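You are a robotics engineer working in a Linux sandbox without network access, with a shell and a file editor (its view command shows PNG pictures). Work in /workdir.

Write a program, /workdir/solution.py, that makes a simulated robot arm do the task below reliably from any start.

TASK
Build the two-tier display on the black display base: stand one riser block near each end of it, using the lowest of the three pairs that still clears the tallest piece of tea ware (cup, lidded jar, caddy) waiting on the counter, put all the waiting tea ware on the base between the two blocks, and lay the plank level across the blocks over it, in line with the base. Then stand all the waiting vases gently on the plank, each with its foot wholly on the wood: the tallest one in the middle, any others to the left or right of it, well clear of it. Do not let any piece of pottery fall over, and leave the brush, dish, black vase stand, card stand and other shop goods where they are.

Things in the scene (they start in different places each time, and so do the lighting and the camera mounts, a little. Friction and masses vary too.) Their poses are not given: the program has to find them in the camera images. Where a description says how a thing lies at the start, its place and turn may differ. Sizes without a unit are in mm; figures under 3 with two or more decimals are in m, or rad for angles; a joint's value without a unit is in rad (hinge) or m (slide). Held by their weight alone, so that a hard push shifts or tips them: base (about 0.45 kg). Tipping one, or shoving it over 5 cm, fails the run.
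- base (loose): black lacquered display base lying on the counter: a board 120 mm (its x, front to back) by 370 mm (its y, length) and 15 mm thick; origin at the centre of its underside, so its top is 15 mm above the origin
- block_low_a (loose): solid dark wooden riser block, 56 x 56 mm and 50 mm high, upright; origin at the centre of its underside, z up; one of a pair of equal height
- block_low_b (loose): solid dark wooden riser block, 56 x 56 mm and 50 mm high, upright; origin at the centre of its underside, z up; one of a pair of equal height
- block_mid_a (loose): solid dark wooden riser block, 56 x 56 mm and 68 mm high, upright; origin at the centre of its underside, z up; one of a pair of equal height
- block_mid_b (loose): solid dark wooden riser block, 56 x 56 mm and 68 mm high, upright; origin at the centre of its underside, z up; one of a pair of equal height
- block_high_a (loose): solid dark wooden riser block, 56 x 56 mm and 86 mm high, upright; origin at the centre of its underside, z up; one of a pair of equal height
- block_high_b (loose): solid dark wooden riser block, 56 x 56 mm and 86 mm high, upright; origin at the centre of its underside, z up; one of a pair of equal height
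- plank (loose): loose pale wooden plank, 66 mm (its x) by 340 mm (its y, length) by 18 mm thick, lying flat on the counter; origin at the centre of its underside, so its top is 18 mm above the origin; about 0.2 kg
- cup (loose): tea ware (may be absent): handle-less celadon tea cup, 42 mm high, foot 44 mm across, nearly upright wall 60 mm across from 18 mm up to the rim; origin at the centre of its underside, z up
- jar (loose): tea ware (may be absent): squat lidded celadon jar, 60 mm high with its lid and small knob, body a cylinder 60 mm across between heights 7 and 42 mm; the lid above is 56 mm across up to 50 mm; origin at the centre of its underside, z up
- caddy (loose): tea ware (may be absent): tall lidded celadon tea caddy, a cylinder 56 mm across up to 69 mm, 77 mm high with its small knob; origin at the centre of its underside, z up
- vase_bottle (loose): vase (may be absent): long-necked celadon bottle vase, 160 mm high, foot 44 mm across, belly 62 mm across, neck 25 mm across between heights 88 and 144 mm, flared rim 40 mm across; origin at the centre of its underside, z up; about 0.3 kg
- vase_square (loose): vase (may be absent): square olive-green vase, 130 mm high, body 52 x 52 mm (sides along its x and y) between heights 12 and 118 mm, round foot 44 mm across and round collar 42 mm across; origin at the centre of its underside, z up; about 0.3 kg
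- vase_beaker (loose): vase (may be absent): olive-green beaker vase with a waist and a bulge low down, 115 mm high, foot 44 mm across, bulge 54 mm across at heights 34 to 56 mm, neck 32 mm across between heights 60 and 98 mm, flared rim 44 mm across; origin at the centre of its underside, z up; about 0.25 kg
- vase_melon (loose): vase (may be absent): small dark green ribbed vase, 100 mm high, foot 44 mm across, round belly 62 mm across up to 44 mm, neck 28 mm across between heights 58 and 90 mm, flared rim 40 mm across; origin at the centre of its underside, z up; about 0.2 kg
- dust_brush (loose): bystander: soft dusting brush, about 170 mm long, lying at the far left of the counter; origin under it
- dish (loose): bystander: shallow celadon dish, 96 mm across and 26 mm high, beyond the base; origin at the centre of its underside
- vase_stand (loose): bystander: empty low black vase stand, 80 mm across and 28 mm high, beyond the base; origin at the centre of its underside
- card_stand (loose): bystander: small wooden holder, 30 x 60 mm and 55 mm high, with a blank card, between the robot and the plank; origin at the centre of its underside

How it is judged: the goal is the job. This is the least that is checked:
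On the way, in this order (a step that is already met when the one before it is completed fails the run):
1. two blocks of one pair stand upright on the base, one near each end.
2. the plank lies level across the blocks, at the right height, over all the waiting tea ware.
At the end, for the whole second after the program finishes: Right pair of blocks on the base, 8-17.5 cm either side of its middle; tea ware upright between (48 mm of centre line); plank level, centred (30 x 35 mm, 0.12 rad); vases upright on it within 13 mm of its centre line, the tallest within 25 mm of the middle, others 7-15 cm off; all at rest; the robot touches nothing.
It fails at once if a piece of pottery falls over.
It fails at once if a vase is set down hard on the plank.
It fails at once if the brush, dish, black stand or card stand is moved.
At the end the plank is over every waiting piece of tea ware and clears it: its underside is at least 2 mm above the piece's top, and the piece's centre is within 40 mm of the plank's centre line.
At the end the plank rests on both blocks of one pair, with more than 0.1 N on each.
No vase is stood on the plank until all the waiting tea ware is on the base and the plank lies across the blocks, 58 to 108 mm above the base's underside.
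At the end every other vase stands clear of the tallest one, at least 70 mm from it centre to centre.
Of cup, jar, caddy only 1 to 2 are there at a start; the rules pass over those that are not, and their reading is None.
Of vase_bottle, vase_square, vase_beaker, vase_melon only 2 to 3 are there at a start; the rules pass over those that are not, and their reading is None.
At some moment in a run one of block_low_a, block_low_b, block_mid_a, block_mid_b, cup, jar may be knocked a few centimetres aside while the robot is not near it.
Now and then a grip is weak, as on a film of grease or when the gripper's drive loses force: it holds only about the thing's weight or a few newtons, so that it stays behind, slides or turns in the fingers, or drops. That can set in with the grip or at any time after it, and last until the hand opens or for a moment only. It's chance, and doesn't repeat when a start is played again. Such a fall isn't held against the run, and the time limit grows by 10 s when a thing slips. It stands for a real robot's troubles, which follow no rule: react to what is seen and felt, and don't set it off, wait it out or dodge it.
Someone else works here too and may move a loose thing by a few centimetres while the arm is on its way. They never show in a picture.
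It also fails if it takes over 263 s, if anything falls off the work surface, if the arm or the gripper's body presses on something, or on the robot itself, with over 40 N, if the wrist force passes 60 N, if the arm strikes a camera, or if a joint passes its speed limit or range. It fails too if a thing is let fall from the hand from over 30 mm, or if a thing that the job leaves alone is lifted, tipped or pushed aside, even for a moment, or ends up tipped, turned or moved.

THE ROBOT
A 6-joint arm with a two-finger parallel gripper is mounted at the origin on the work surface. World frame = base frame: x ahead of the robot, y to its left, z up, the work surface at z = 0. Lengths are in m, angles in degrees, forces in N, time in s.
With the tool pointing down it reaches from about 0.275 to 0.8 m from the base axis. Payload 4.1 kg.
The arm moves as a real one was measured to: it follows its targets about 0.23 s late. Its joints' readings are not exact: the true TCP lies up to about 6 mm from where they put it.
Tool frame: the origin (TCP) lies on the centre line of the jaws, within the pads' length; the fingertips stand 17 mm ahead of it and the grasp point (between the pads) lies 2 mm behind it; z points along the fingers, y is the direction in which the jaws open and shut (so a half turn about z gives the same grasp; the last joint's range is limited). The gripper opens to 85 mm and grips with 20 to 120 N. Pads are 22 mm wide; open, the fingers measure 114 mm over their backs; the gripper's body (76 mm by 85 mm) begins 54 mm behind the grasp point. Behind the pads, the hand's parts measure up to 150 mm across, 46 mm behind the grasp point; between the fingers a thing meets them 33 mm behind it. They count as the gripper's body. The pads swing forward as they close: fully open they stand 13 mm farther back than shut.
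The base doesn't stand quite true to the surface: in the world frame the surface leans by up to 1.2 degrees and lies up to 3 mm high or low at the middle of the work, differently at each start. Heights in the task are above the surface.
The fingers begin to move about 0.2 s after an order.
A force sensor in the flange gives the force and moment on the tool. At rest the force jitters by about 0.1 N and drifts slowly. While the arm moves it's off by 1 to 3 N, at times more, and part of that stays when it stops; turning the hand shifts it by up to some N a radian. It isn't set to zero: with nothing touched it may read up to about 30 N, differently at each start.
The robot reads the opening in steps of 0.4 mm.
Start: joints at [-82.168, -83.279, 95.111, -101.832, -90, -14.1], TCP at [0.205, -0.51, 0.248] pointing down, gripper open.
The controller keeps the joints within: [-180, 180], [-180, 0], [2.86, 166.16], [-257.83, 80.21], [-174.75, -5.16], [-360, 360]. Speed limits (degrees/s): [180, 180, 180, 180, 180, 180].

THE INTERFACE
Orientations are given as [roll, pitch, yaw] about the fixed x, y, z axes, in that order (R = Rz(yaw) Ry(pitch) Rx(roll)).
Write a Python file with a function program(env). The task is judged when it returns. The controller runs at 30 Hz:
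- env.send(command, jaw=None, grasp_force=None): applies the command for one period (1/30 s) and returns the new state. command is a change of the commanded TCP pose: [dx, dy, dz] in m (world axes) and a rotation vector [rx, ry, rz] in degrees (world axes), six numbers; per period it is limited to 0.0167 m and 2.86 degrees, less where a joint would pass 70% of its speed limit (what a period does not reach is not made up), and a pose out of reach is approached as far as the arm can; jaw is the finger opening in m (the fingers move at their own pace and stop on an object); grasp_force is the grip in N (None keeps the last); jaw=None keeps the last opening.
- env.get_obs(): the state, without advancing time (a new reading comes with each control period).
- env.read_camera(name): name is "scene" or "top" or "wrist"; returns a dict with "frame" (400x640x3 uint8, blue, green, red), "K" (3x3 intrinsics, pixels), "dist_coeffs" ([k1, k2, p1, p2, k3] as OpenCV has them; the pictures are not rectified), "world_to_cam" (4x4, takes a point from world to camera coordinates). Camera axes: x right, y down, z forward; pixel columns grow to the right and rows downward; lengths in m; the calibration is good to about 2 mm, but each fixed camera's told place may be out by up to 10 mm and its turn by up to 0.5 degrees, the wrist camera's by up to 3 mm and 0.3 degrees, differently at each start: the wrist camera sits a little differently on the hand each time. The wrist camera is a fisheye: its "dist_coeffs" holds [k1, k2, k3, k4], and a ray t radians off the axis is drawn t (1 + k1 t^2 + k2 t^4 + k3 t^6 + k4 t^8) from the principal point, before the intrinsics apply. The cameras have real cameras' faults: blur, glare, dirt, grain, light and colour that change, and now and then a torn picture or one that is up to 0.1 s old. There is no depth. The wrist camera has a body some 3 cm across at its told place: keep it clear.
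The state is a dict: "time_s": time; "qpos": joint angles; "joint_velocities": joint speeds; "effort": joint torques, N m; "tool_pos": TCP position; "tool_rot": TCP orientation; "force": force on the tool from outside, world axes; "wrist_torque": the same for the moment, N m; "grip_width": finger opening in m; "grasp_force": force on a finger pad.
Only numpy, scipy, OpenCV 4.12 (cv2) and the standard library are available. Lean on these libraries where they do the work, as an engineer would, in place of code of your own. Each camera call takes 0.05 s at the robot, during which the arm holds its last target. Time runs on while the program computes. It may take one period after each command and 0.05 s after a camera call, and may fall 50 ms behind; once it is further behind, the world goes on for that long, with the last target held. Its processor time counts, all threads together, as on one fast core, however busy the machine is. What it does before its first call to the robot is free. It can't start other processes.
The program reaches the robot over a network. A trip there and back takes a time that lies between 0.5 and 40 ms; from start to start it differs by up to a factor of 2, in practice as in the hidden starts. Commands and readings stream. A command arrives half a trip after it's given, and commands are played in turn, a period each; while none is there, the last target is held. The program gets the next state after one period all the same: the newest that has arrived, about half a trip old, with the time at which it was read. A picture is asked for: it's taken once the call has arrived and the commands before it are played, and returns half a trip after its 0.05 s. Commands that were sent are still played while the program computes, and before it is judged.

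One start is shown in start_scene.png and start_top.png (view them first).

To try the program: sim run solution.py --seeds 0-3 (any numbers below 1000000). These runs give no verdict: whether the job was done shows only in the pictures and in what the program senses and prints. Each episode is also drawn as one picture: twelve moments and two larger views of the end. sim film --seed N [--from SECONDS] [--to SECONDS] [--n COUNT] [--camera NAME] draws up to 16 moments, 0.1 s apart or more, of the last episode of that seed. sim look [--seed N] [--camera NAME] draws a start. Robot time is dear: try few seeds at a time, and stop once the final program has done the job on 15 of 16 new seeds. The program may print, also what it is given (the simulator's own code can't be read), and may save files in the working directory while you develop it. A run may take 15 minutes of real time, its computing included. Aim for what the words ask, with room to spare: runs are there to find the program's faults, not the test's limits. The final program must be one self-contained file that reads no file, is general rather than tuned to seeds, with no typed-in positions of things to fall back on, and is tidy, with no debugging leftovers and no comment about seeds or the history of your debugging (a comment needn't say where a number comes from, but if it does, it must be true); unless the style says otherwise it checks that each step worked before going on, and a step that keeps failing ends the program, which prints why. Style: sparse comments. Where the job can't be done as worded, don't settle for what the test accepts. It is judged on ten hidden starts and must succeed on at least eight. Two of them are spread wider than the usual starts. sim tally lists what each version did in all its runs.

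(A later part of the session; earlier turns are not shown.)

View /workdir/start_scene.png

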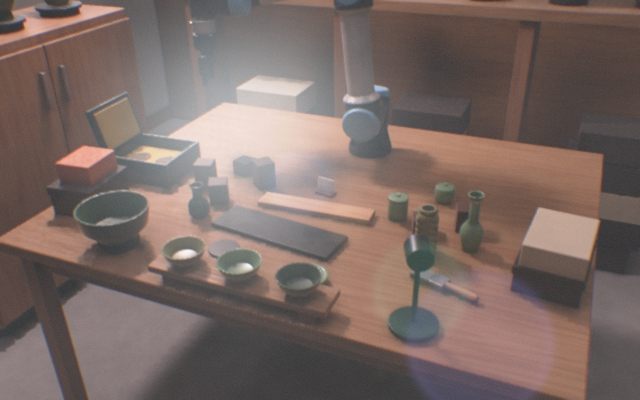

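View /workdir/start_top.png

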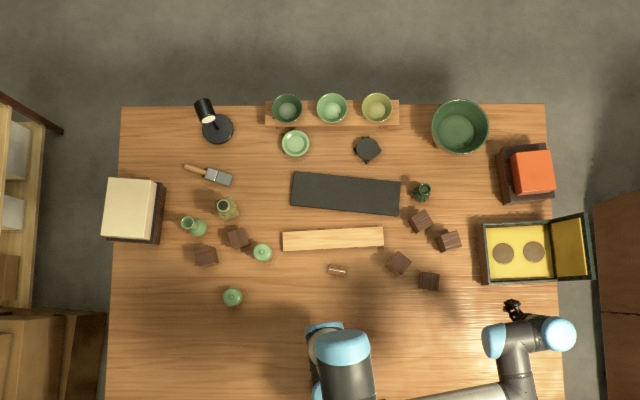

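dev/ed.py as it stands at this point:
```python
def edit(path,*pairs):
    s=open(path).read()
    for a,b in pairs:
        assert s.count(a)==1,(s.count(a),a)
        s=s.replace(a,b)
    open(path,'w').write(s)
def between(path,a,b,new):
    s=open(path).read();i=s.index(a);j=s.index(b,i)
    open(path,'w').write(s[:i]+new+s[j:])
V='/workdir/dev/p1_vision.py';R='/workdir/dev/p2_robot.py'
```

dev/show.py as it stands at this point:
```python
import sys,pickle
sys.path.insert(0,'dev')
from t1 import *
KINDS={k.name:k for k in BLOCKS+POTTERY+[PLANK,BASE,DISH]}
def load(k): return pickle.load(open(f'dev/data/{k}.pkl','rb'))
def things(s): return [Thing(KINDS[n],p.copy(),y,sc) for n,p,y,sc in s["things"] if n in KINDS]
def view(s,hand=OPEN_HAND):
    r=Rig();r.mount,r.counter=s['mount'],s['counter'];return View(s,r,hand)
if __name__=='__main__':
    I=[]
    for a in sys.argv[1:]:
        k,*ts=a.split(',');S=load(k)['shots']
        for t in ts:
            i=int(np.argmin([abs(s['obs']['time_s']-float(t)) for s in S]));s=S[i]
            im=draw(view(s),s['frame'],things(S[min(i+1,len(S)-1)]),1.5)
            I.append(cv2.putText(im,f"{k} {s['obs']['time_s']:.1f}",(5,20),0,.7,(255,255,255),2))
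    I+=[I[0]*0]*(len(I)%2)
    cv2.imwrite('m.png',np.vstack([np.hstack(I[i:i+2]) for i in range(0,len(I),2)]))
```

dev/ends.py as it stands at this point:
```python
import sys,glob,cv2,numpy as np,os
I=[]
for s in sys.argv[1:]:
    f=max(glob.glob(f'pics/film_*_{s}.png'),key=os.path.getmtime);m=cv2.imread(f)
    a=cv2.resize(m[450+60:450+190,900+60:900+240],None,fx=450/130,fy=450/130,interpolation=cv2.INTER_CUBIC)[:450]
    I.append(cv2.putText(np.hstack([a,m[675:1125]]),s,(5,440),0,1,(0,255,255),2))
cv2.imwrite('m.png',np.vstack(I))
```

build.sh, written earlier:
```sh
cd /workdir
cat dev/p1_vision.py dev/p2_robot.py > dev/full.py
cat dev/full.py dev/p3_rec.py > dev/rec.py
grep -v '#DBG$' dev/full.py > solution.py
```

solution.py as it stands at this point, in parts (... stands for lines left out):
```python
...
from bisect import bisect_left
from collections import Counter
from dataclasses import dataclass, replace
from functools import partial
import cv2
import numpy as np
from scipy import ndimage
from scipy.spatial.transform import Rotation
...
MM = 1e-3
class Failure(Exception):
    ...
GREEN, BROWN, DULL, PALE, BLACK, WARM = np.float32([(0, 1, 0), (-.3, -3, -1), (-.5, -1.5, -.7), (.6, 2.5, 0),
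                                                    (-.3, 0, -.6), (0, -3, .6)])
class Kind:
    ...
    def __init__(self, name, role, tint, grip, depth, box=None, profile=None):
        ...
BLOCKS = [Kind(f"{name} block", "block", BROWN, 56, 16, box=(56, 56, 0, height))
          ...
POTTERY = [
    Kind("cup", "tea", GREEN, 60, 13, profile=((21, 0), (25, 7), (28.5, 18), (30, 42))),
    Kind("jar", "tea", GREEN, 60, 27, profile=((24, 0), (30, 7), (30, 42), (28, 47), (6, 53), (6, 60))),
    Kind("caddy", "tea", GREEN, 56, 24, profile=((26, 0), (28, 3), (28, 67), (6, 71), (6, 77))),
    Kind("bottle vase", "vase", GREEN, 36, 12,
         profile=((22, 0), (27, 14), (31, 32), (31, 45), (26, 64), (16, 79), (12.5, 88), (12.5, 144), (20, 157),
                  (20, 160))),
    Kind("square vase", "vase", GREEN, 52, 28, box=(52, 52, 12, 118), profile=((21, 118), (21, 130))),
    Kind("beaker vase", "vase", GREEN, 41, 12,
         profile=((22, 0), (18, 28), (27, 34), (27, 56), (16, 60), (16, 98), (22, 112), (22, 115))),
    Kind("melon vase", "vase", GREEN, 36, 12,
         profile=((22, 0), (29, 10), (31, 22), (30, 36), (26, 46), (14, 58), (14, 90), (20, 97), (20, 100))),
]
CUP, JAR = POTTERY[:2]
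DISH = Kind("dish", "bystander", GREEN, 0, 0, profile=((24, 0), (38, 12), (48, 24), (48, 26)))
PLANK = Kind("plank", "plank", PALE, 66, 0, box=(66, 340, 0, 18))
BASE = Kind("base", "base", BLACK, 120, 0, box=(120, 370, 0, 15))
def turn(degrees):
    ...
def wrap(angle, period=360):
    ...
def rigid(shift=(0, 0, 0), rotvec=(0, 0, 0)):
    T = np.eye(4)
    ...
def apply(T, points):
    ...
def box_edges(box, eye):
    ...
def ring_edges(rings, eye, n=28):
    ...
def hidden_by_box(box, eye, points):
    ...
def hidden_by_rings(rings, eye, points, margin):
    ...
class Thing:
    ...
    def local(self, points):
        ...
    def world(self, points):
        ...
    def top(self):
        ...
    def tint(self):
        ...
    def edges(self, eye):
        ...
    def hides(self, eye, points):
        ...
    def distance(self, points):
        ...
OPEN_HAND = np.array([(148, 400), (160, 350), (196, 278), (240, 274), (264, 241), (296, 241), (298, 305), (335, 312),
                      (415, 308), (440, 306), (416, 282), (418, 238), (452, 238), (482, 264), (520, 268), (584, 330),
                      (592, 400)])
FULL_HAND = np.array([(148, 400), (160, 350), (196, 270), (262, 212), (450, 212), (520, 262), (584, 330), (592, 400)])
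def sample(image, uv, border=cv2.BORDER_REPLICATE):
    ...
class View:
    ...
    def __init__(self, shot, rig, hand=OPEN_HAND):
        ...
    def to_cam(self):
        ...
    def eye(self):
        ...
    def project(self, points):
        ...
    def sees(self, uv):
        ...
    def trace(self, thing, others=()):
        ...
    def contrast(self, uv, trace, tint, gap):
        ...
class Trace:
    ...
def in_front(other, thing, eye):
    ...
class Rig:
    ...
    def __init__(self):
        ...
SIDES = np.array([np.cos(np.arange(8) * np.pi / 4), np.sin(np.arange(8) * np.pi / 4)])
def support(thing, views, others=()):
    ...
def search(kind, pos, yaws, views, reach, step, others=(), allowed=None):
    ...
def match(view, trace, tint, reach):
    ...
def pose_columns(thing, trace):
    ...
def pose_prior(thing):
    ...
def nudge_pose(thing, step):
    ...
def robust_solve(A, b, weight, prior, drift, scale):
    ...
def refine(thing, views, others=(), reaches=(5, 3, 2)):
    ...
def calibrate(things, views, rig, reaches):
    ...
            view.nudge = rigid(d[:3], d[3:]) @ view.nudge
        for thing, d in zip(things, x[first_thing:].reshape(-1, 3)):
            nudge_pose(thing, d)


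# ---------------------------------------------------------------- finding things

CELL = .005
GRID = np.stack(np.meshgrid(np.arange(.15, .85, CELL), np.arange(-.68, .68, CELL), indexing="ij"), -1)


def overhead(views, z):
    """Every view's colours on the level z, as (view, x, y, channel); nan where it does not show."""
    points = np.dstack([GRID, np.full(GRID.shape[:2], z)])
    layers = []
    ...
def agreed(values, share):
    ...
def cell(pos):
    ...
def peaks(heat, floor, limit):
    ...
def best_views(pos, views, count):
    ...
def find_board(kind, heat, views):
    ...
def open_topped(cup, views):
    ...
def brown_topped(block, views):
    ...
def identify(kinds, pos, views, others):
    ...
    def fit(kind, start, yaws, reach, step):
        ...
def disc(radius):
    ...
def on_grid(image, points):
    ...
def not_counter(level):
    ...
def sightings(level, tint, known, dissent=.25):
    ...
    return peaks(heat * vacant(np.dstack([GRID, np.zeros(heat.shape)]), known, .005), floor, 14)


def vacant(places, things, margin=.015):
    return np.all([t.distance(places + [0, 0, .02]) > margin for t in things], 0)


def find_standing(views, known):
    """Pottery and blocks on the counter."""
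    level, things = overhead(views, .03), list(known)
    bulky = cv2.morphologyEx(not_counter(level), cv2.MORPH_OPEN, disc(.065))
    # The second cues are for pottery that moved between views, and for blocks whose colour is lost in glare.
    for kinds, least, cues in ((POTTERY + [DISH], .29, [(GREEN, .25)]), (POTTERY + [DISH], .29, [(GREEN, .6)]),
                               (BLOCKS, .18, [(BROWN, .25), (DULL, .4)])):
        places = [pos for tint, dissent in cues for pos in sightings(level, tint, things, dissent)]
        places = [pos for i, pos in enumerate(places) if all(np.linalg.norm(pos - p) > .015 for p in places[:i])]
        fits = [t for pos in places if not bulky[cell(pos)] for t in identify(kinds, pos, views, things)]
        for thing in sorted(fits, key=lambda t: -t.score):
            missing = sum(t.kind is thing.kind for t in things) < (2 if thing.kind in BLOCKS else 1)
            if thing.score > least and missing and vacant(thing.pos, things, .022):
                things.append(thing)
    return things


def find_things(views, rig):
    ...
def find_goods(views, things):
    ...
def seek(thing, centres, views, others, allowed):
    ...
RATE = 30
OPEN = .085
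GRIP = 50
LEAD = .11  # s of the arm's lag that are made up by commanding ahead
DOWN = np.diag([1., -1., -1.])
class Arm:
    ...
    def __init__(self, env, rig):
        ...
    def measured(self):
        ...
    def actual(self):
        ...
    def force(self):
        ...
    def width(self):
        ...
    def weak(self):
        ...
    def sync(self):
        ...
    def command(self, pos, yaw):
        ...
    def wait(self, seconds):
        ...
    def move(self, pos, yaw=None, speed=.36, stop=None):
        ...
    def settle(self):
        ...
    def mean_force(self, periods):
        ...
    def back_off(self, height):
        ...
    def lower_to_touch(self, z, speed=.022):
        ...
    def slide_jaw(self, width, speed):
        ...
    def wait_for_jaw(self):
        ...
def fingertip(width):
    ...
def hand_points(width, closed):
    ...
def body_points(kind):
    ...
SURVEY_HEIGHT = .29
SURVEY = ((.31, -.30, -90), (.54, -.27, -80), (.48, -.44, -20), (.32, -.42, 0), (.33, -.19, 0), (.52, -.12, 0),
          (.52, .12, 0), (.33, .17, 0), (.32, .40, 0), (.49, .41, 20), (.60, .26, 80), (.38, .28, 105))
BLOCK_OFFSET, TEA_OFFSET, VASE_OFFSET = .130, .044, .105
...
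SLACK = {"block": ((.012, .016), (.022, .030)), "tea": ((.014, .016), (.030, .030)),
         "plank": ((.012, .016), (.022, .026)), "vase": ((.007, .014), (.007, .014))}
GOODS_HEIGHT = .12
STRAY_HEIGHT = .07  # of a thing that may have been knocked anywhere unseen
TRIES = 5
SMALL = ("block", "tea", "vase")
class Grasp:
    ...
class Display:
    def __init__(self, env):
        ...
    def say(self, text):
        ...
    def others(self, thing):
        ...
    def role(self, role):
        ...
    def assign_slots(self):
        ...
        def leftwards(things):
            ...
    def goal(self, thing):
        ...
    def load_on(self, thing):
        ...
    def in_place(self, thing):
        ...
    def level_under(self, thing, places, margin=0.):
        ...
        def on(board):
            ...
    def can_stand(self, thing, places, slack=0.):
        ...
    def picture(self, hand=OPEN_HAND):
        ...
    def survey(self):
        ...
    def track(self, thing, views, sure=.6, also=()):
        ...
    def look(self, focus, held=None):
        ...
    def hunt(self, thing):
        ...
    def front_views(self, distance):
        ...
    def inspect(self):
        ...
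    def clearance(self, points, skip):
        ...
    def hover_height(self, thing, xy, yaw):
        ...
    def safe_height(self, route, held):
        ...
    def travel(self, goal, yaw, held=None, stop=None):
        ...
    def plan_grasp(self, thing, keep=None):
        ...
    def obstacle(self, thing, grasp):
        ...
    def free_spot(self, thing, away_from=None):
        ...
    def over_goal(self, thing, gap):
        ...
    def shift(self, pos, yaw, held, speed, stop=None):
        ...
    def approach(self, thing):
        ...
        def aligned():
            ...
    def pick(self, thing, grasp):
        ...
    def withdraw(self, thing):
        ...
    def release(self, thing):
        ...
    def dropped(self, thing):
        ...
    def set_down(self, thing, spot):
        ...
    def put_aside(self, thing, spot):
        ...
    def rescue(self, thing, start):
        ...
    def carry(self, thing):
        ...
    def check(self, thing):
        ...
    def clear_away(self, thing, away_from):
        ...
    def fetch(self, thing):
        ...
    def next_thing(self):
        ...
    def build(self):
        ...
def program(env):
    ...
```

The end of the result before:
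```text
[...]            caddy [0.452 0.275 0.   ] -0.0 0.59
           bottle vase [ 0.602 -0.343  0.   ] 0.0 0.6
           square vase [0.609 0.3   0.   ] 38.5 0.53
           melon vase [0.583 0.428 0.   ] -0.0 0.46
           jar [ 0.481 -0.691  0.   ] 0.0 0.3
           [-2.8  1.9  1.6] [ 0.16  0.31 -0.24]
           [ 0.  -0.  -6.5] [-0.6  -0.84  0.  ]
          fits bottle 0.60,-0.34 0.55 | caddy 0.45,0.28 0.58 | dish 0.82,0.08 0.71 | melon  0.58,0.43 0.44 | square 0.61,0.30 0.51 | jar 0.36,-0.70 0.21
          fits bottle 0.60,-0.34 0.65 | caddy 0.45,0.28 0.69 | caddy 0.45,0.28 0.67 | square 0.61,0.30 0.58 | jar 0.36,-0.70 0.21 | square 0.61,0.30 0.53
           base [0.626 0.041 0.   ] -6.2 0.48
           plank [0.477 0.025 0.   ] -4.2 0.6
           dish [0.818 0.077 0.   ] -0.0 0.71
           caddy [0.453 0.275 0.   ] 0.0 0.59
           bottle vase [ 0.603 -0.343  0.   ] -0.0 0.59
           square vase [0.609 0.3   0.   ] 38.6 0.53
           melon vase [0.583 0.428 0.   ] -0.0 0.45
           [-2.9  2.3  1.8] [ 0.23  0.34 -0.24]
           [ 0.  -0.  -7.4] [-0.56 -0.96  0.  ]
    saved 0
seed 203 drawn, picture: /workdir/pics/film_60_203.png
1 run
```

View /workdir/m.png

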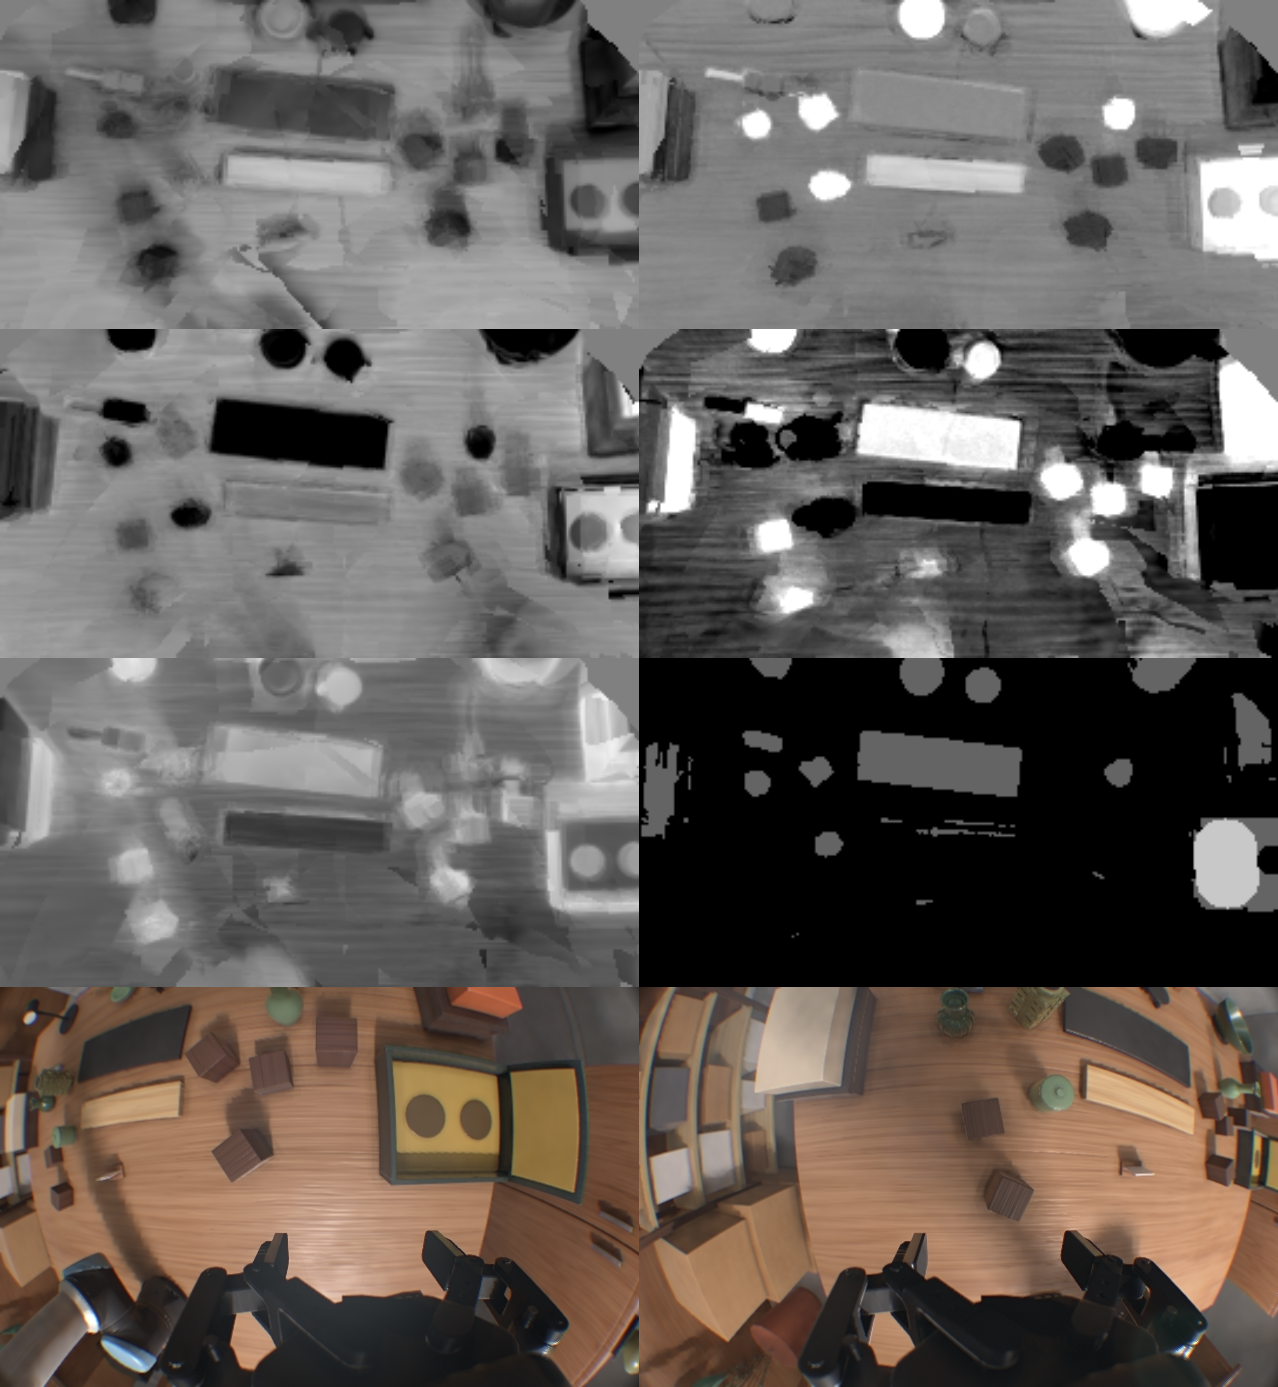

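```bash
cd /workdir/dev && python3 - <<'E'
from ed import *
edit(V,('''            if thing.score > least and missing and vacant(thing.pos, things, .022):
''','''            plausible = thing.kind is DISH or np.hypot(*thing.pos[:2]) < REACH
            if thing.score > least and missing and plausible and vacant(thing.pos, things, .022):
'''),('''CELL = .005
''','''REACH = .81
CELL = .005
'''))
E
cd ..; sh dev/build.sh
cat > dev/t19.py <<'E'
import sys,io,contextlib
sys.path.insert(0,'dev')
from show import *
import full
for a in sys.argv[1:]:
    k,*o=a.split(',');S=load(k)['shots'];o=int(o[0]) if o else 0;rig=Rig();V=[View(s,rig) for s in S[o:o+12]]
    fits=[];oi=full.identify
    def idf(kinds,*a):
        r=oi(kinds,*a)
        if kinds is not BLOCKS: fits.extend(r)
        return r
    full.identify=idf
    with contextlib.redirect_stdout(io.StringIO()): T=find_things(V,rig)
    full.identify=oi
    B=[t for t in T if t.kind in POTTERY]
    false=max([f for f in fits if vacant(f.pos,T,.022) and (np.hypot(*f.pos[:2])<.81)],key=lambda t:t.score,default=None)
    print(f"{a}:{len(B)} {min(b.score for b in B):.2f} rmax {max(np.hypot(*t.pos[:2]) for t in T[2:] if t.kind is not DISH):.2f} dish {any(t.kind is DISH for t in T)}",false and (false.kind.name,false.pos[:2].round(2),round(false.score,2)))
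E
python3 dev/t19.py h203 h203,12 g102 g102,12 g102,24 f26 f22 f23 >/tmp/a &
python3 dev/t19.py f12 f19 d9 d15 c11 c5 >/tmp/b &
python3 dev/t19.py e18 e20 d14 d13 d17 f16 >/tmp/c &
python3 dev/t19.py f21 f24 f25 c7 c8 c10 d7 >/tmp/d; wait; cat /tmp/[abcd]
```

```text
h203:4 0.46 rmax 0.72 dish True ('jar', array([ 0.36, -0.7 ]), 0.21)
h203,12:4 0.45 rmax 0.72 dish True ('jar', array([ 0.36, -0.7 ]), 0.21)
g102:3 0.46 rmax 0.69 dish True ('jar', array([ 0.36, -0.67]), 0.2)
g102,12:3 0.47 rmax 0.69 dish True ('beaker vase', array([ 0.48, -0.58]), 0.15)
g102,24:3 0.46 rmax 0.69 dish True ('square vase', array([ 0.36, -0.61]), 0.22)
f26:5 0.51 rmax 0.72 dish True ('jar', array([ 0.36, -0.64]), 0.22)
f22:4 0.55 rmax 0.71 dish True None
f23:3 0.41 rmax 0.72 dish True ('jar', array([ 0.36, -0.69]), 0.27)
f12:4 0.59 rmax 0.71 dish True ('caddy', array([ 0.36, -0.67]), 0.24)
f19:5 0.52 rmax 0.72 dish True ('caddy', array([ 0.36, -0.66]), 0.19)
d9:4 0.50 rmax 0.69 dish True ('jar', array([ 0.36, -0.64]), 0.2)
d15:4 0.45 rmax 0.72 dish True None
c11:3 0.50 rmax 0.69 dish True ('beaker vase', array([ 0.37, -0.68]), 0.23)
c5:5 0.53 rmax 0.71 dish True None
e18:5 0.41 rmax 0.72 dish True None
e20:4 0.54 rmax 0.70 dish True ('dish', array([ 0.34, -0.71]), 0.23)
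d14:3 0.56 rmax 0.70 dish True ('jar', array([ 0.36, -0.69]), 0.27)
d13:4 0.48 rmax 0.71 dish True ('jar', array([ 0.36, -0.69]), 0.23)
d17:4 0.53 rmax 0.68 dish True ('jar', array([ 0.36, -0.69]), 0.23)
f16:3 0.50 rmax 0.69 dish True ('jar', array([ 0.34, -0.69]), 0.2)
f21:5 0.55 rmax 0.71 dish True None
f24:4 0.41 rmax 0.72 dish True ('jar', array([ 0.36, -0.69]), 0.25)
f25:3 0.50 rmax 0.71 dish True None
c7:5 0.48 rmax 0.70 dish True None
c8:3 0.53 rmax 0.68 dish True ('jar', array([ 0.35, -0.69]), 0.2)
c10:4 0.53 rmax 0.71 dish True None
d7:5 0.48 rmax 0.70 dish True None
```

```bash
cd /workdir/dev && python3 - <<'E'
from ed import *
edit(V,('''REACH = .81
''',''),
('''thing.kind is DISH or np.hypot(*thing.pos[:2]) < REACH''','''thing.kind is DISH or within_reach(thing.pos)'''),
('''def find_standing(views, known):''','''def within_reach(pos):
    """Whether the arm gets to the place, and the map takes in a thing that stands there."""
    return np.hypot(*pos[:2]) < .81 and abs(pos[1]) < GRID[0, -1, 1] - .04


def find_standing(views, known):'''))
E
cd ..; sh dev/build.sh; awk 'length>120{print FILENAME": "NR}' solution.py; sim run solution.py --seeds 300-303 | tee dev/final5.txt | cut -c1-260; python3 dev/ends.py 300 301 302 303
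```

View /workdir/m.png

```text
seed 300: ran (134.01 s, 6.72 s of it while the program computed)
  peaks (forces smoothed over 0.04 s; joint_speed as a share of its limit): {'wrist_N': 11.63, 'joint_speed': 0.5}; upsets: ['block_low_a was moved 15 mm at 41.6 s']
  printed:
      17.6 s  found base, plank, dish, cup, beaker vase, melon vase, mid block, low block, low block, mid block, high block, high block
      17.6 s  fetching the low block
      39.3 s  fetching the low block
      42.4 s  the low block is 15 mm from where it was expected
      57.4 s  fetching the cup
      76.6 s  fetching the plank
      96.3 s  fetching the beaker vase
     113.7 s  fetching the melon vase
     132.7 s  the display is complete
seed 301: ran (143.32 s, 6.92 s of it while the program computed)
  peaks (forces smoothed over 0.04 s; joint_speed as a share of its limit): {'wrist_N': 14.78, 'joint_speed': 0.51}; upsets: ['block_low_a was moved 23 mm at 28.8 s']
  printed:
      17.6 s  found base, plank, dish, bottle vase, caddy, square vase, high block, low block, low block, mid block, mid block, high block
      17.6 s  fetching the high block
      41.1 s  fetching the high block
      57.1 s  fetching the caddy
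      77.1 s  fetching the plank
      97.1 s  fetching the bottle vase
     114.1 s  fetching the square vase
     115.5 s  the low block is 22 mm from where it was expected
     121.2 s  the grip on the square vase is weak
     124.2 s  fetching the square vase
     142.0 s  the display is complete
seed 302: ran (181.27 s, 9.99 s of it while the program computed)
  peaks (forces smoothed over 0.04 s; joint_speed as a share of its limit): {'wrist_N': 15.25, 'joint_speed': 0.51}; upsets: ['block_low_a was moved 35 mm at 43.5 s']
  printed:
      17.6 s  found base, plank, dish, cup, square vase, jar, bottle vase, melon vase, high block, high block, mid block, low block, mid block, low block
      17.6 s  fetching the mid block
      26.4 s  searching for the mid block
      48.9 s  the mid block is 12 mm from where it was expected
      48.9 s  fetching the mid block
      65.6 s  fetching the cup
      68.5 s  the low block is 35 mm from where it was expected
      83.5 s  fetching the jar
     105.4 s  fetching the plank
     125.5 s  fetching the bottle vase
     141.0 s  fetching the melon vase
     156.8 s  fetching the square vase
     179.9 s  the display is complete
seed 303: ran (135.92 s, 7.03 s of it while the program computed)
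  peaks (forces smoothed over 0.04 s; joint_speed as a share of its limit): {'wrist_N': 18.82, 'joint_speed': 0.51}; upsets: ['block_mid_b knocked at 51.7 s']
  printed:
      17.6 s  found base, plank, dish, caddy, bottle vase, melon vase, high block, low block, high block, low block, mid block, mid block
      17.6 s  fetching the high block
      40.2 s  fetching the high block
      56.5 s  fetching the caddy
      58.7 s  the mid block is 41 mm from where it was expected
      77.5 s  fetching the plank
      97.8 s  fetching the bottle vase
     113.3 s  fetching the melon vase
     134.6 s  the display is complete
seed 300 drawn, picture: /workdir/pics/film_64_300.png
seed 301 drawn, picture: /workdir/pics/film_64_301.png
seed 302 drawn, picture: /workdir/pics/film_64_302.png
seed 303 drawn, picture: /workdir/pics/film_64_303.png
4 run
```

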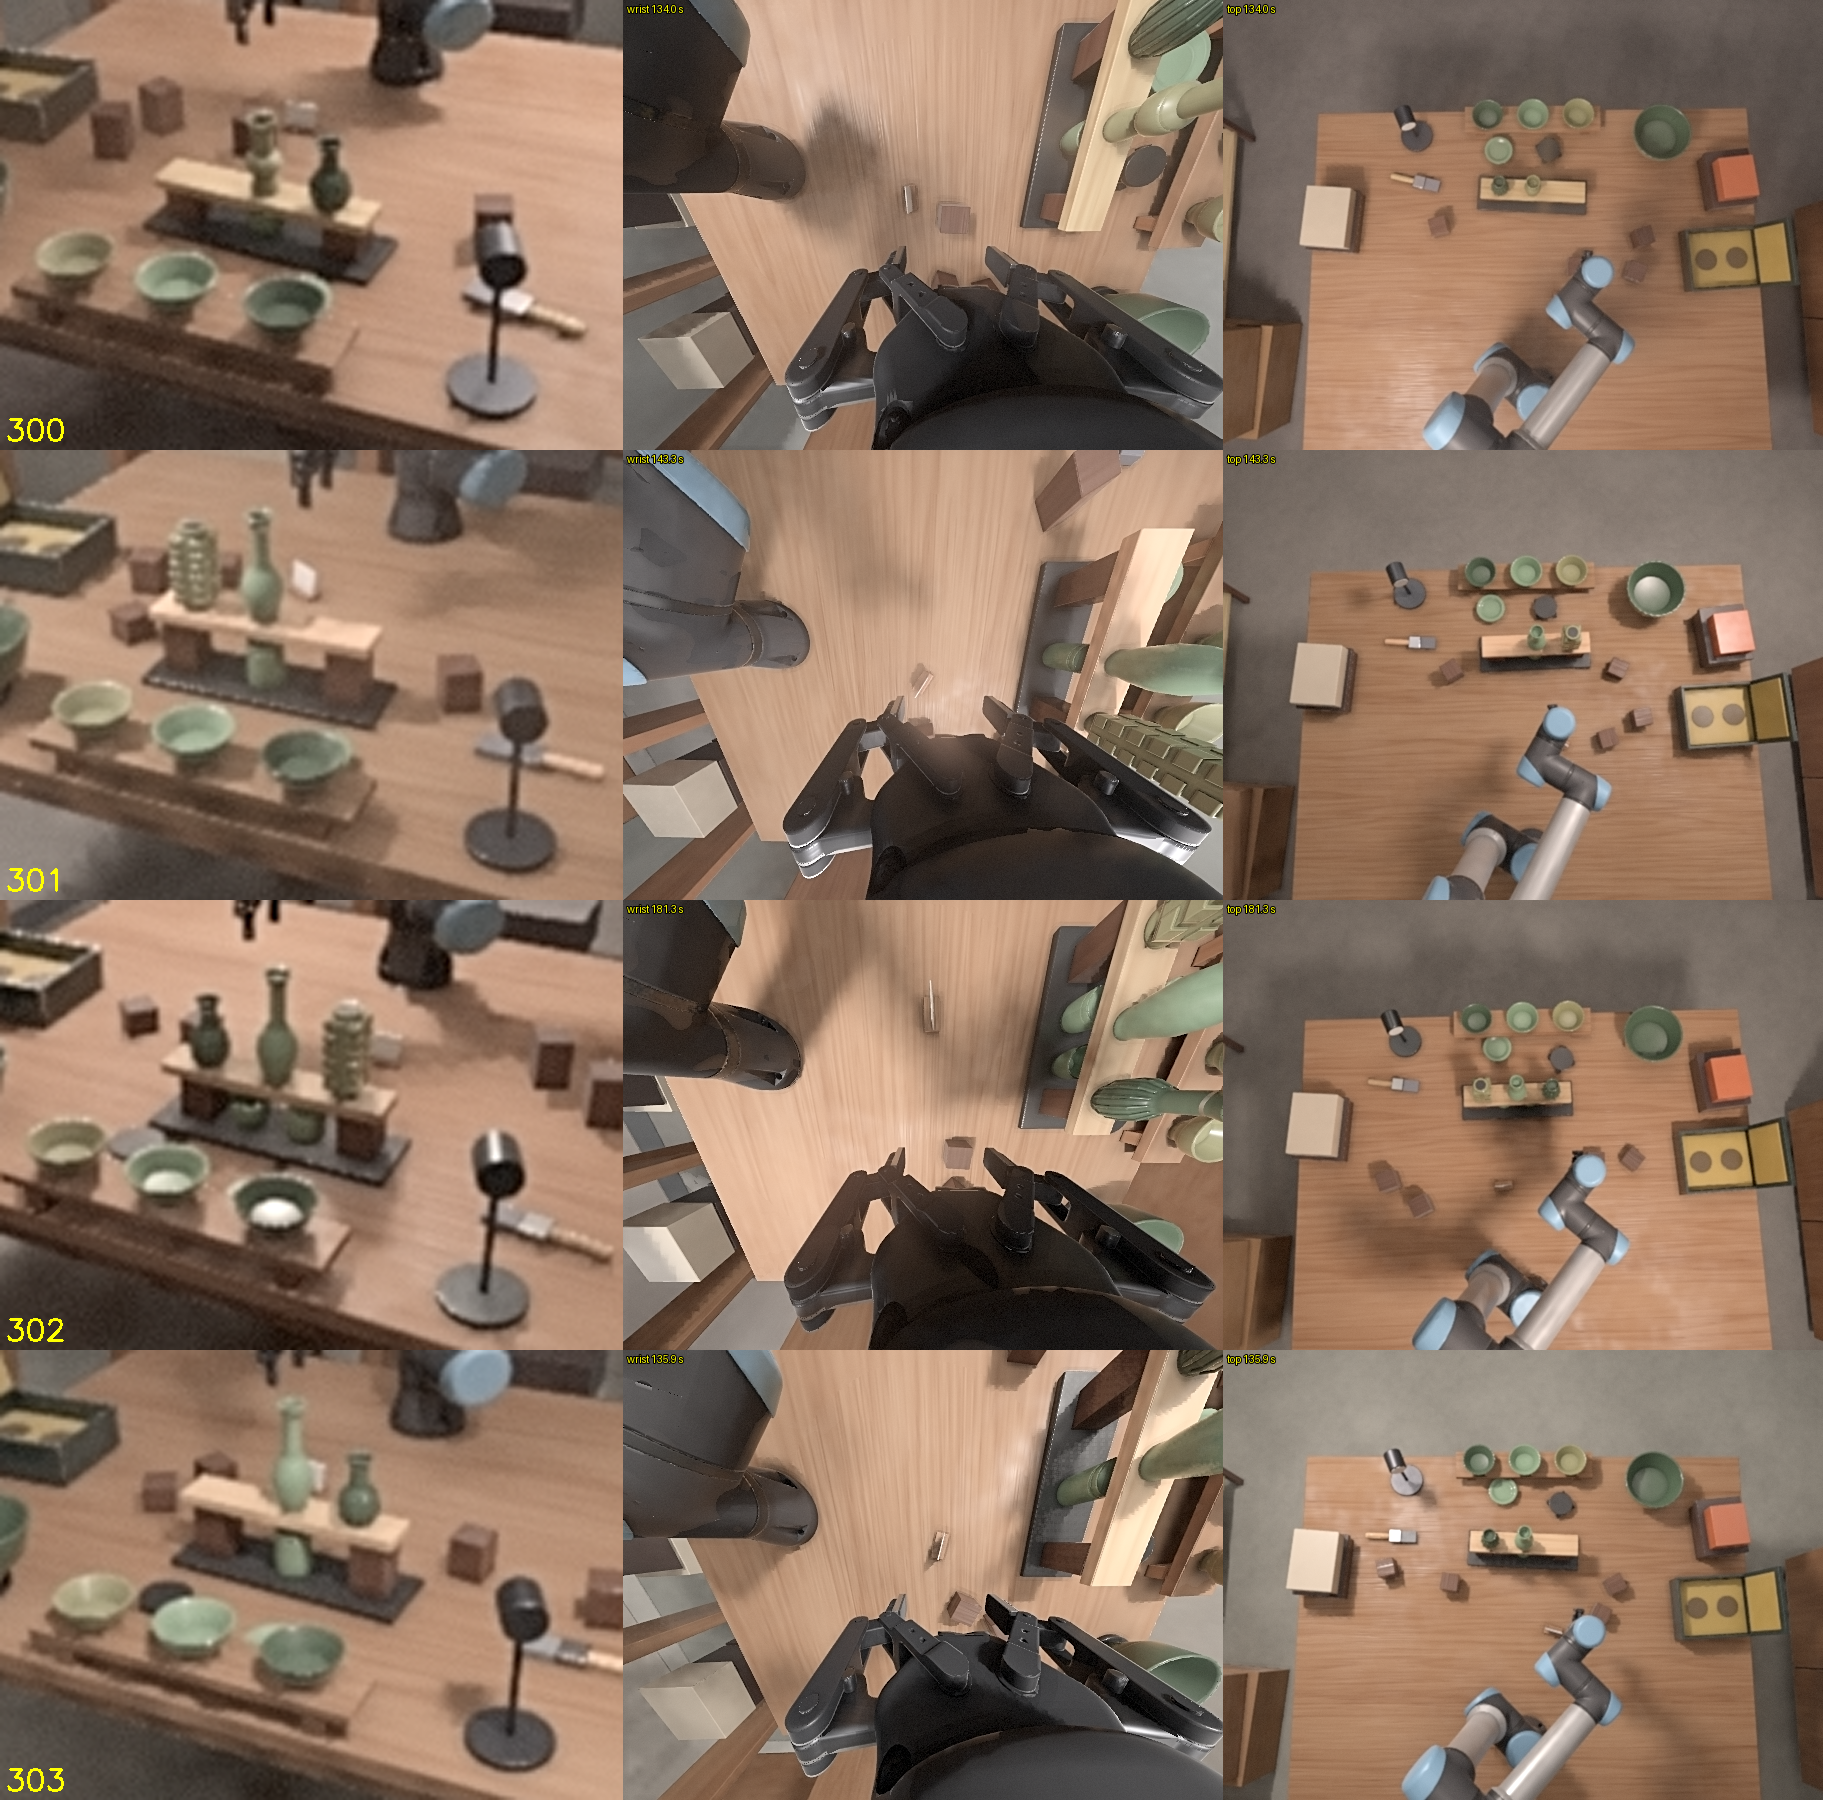

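```bash
cd /workdir && sim run solution.py --seeds 304-307 | tee dev/final6.txt | cut -c1-260; python3 dev/ends.py 304 305 306 307
```

View /workdir/m.png

```text
seed 304: ran (161.14 s, 7.63 s of it while the program computed)
  peaks (forces smoothed over 0.04 s; joint_speed as a share of its limit): {'wrist_N': 16.86, 'joint_speed': 0.56}
  printed:
      17.6 s  found base, plank, cup, melon vase, bottle vase, square vase, mid block, high block, low block, mid block, high block, low block
      17.6 s  fetching the low block
      41.6 s  fetching the low block
      58.9 s  fetching the cup
      80.5 s  fetching the plank
     100.9 s  fetching the bottle vase
     117.0 s  fetching the square vase
     132.7 s  fetching the melon vase
     143.7 s  the grip on the melon vase is weak
     150.2 s  searching for the melon vase
     159.8 s  the display is complete
seed 305: ran (206.69 s, 19.14 s of it while the program computed)
  peaks (forces smoothed over 0.04 s; joint_speed as a share of its limit): {'wrist_N': 13.2, 'joint_speed': 0.51}; upsets: ['block_low_a was moved 32 mm at 1.9 s', 'block_low_b knocked at 17.0 s']
  printed:
      17.6 s  found base, plank, dish, cup, beaker vase, jar, square vase, melon vase, mid block, high block, low block, mid block, high block, low block
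      43.3 s  found base, plank, dish, cup, beaker vase, jar, square vase, melon vase, mid block, mid block, high block, high block, low block, low block
      43.3 s  fetching the mid block
      66.3 s  fetching the mid block
      83.7 s  fetching the jar
      99.7 s  fetching the cup
     121.6 s  fetching the plank
     141.4 s  fetching the square vase
     148.3 s  the grip on the square vase is weak
     151.2 s  the square vase was not felt to touch down
     153.6 s  fetching the square vase
     167.7 s  fetching the melon vase
     183.9 s  fetching the beaker vase
     205.3 s  the display is complete
seed 306: ran (172.7 s, 10.91 s of it while the program computed)
  peaks (forces smoothed over 0.04 s; joint_speed as a share of its limit): {'wrist_N': 15.95, 'joint_speed': 0.5}; upsets: ['block_low_a was moved 31 mm at 10.9 s']
  printed:
      17.6 s  found base, plank, dish, jar, caddy, square vase, beaker vase, low block, high block, mid block, high block, mid block, low block
      17.6 s  fetching the high block
      41.4 s  fetching the high block
      58.8 s  fetching the caddy
      66.6 s  the grip on the caddy is weak
      71.0 s  fetching the caddy
      78.9 s  the high block is 29 mm from where it was expected
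      85.5 s  fetching the high block
      87.3 s  the high block is 31 mm from where it was expected
      90.1 s  fetching the jar
     111.5 s  fetching the plank
     132.6 s  fetching the square vase
     149.3 s  fetching the beaker vase
     171.2 s  the display is complete
seed 307: ran (161.14 s, 8.57 s of it while the program computed)
  peaks (forces smoothed over 0.04 s; joint_speed as a share of its limit): {'wrist_N': 16.01, 'joint_speed': 0.51}
  printed:
      17.6 s  found base, plank, dish, cup, beaker vase, caddy, square vase, mid block, low block, mid block, low block, high block, high block
      17.6 s  fetching the high block
      33.3 s  the grip on the high block is weak
      36.3 s  fetching the high block
      51.0 s  fetching the high block
      67.2 s  fetching the caddy
      83.0 s  fetching the cup
     103.2 s  fetching the plank
     122.7 s  fetching the square vase
     138.9 s  fetching the beaker vase
     159.8 s  the display is complete
seed 304 drawn, picture: /workdir/pics/film_68_304.png
seed 305 drawn, picture: /workdir/pics/film_68_305.png
seed 306 drawn, picture: /workdir/pics/film_68_306.png
seed 307 drawn, picture: /workdir/pics/film_68_307.png
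4 run
```

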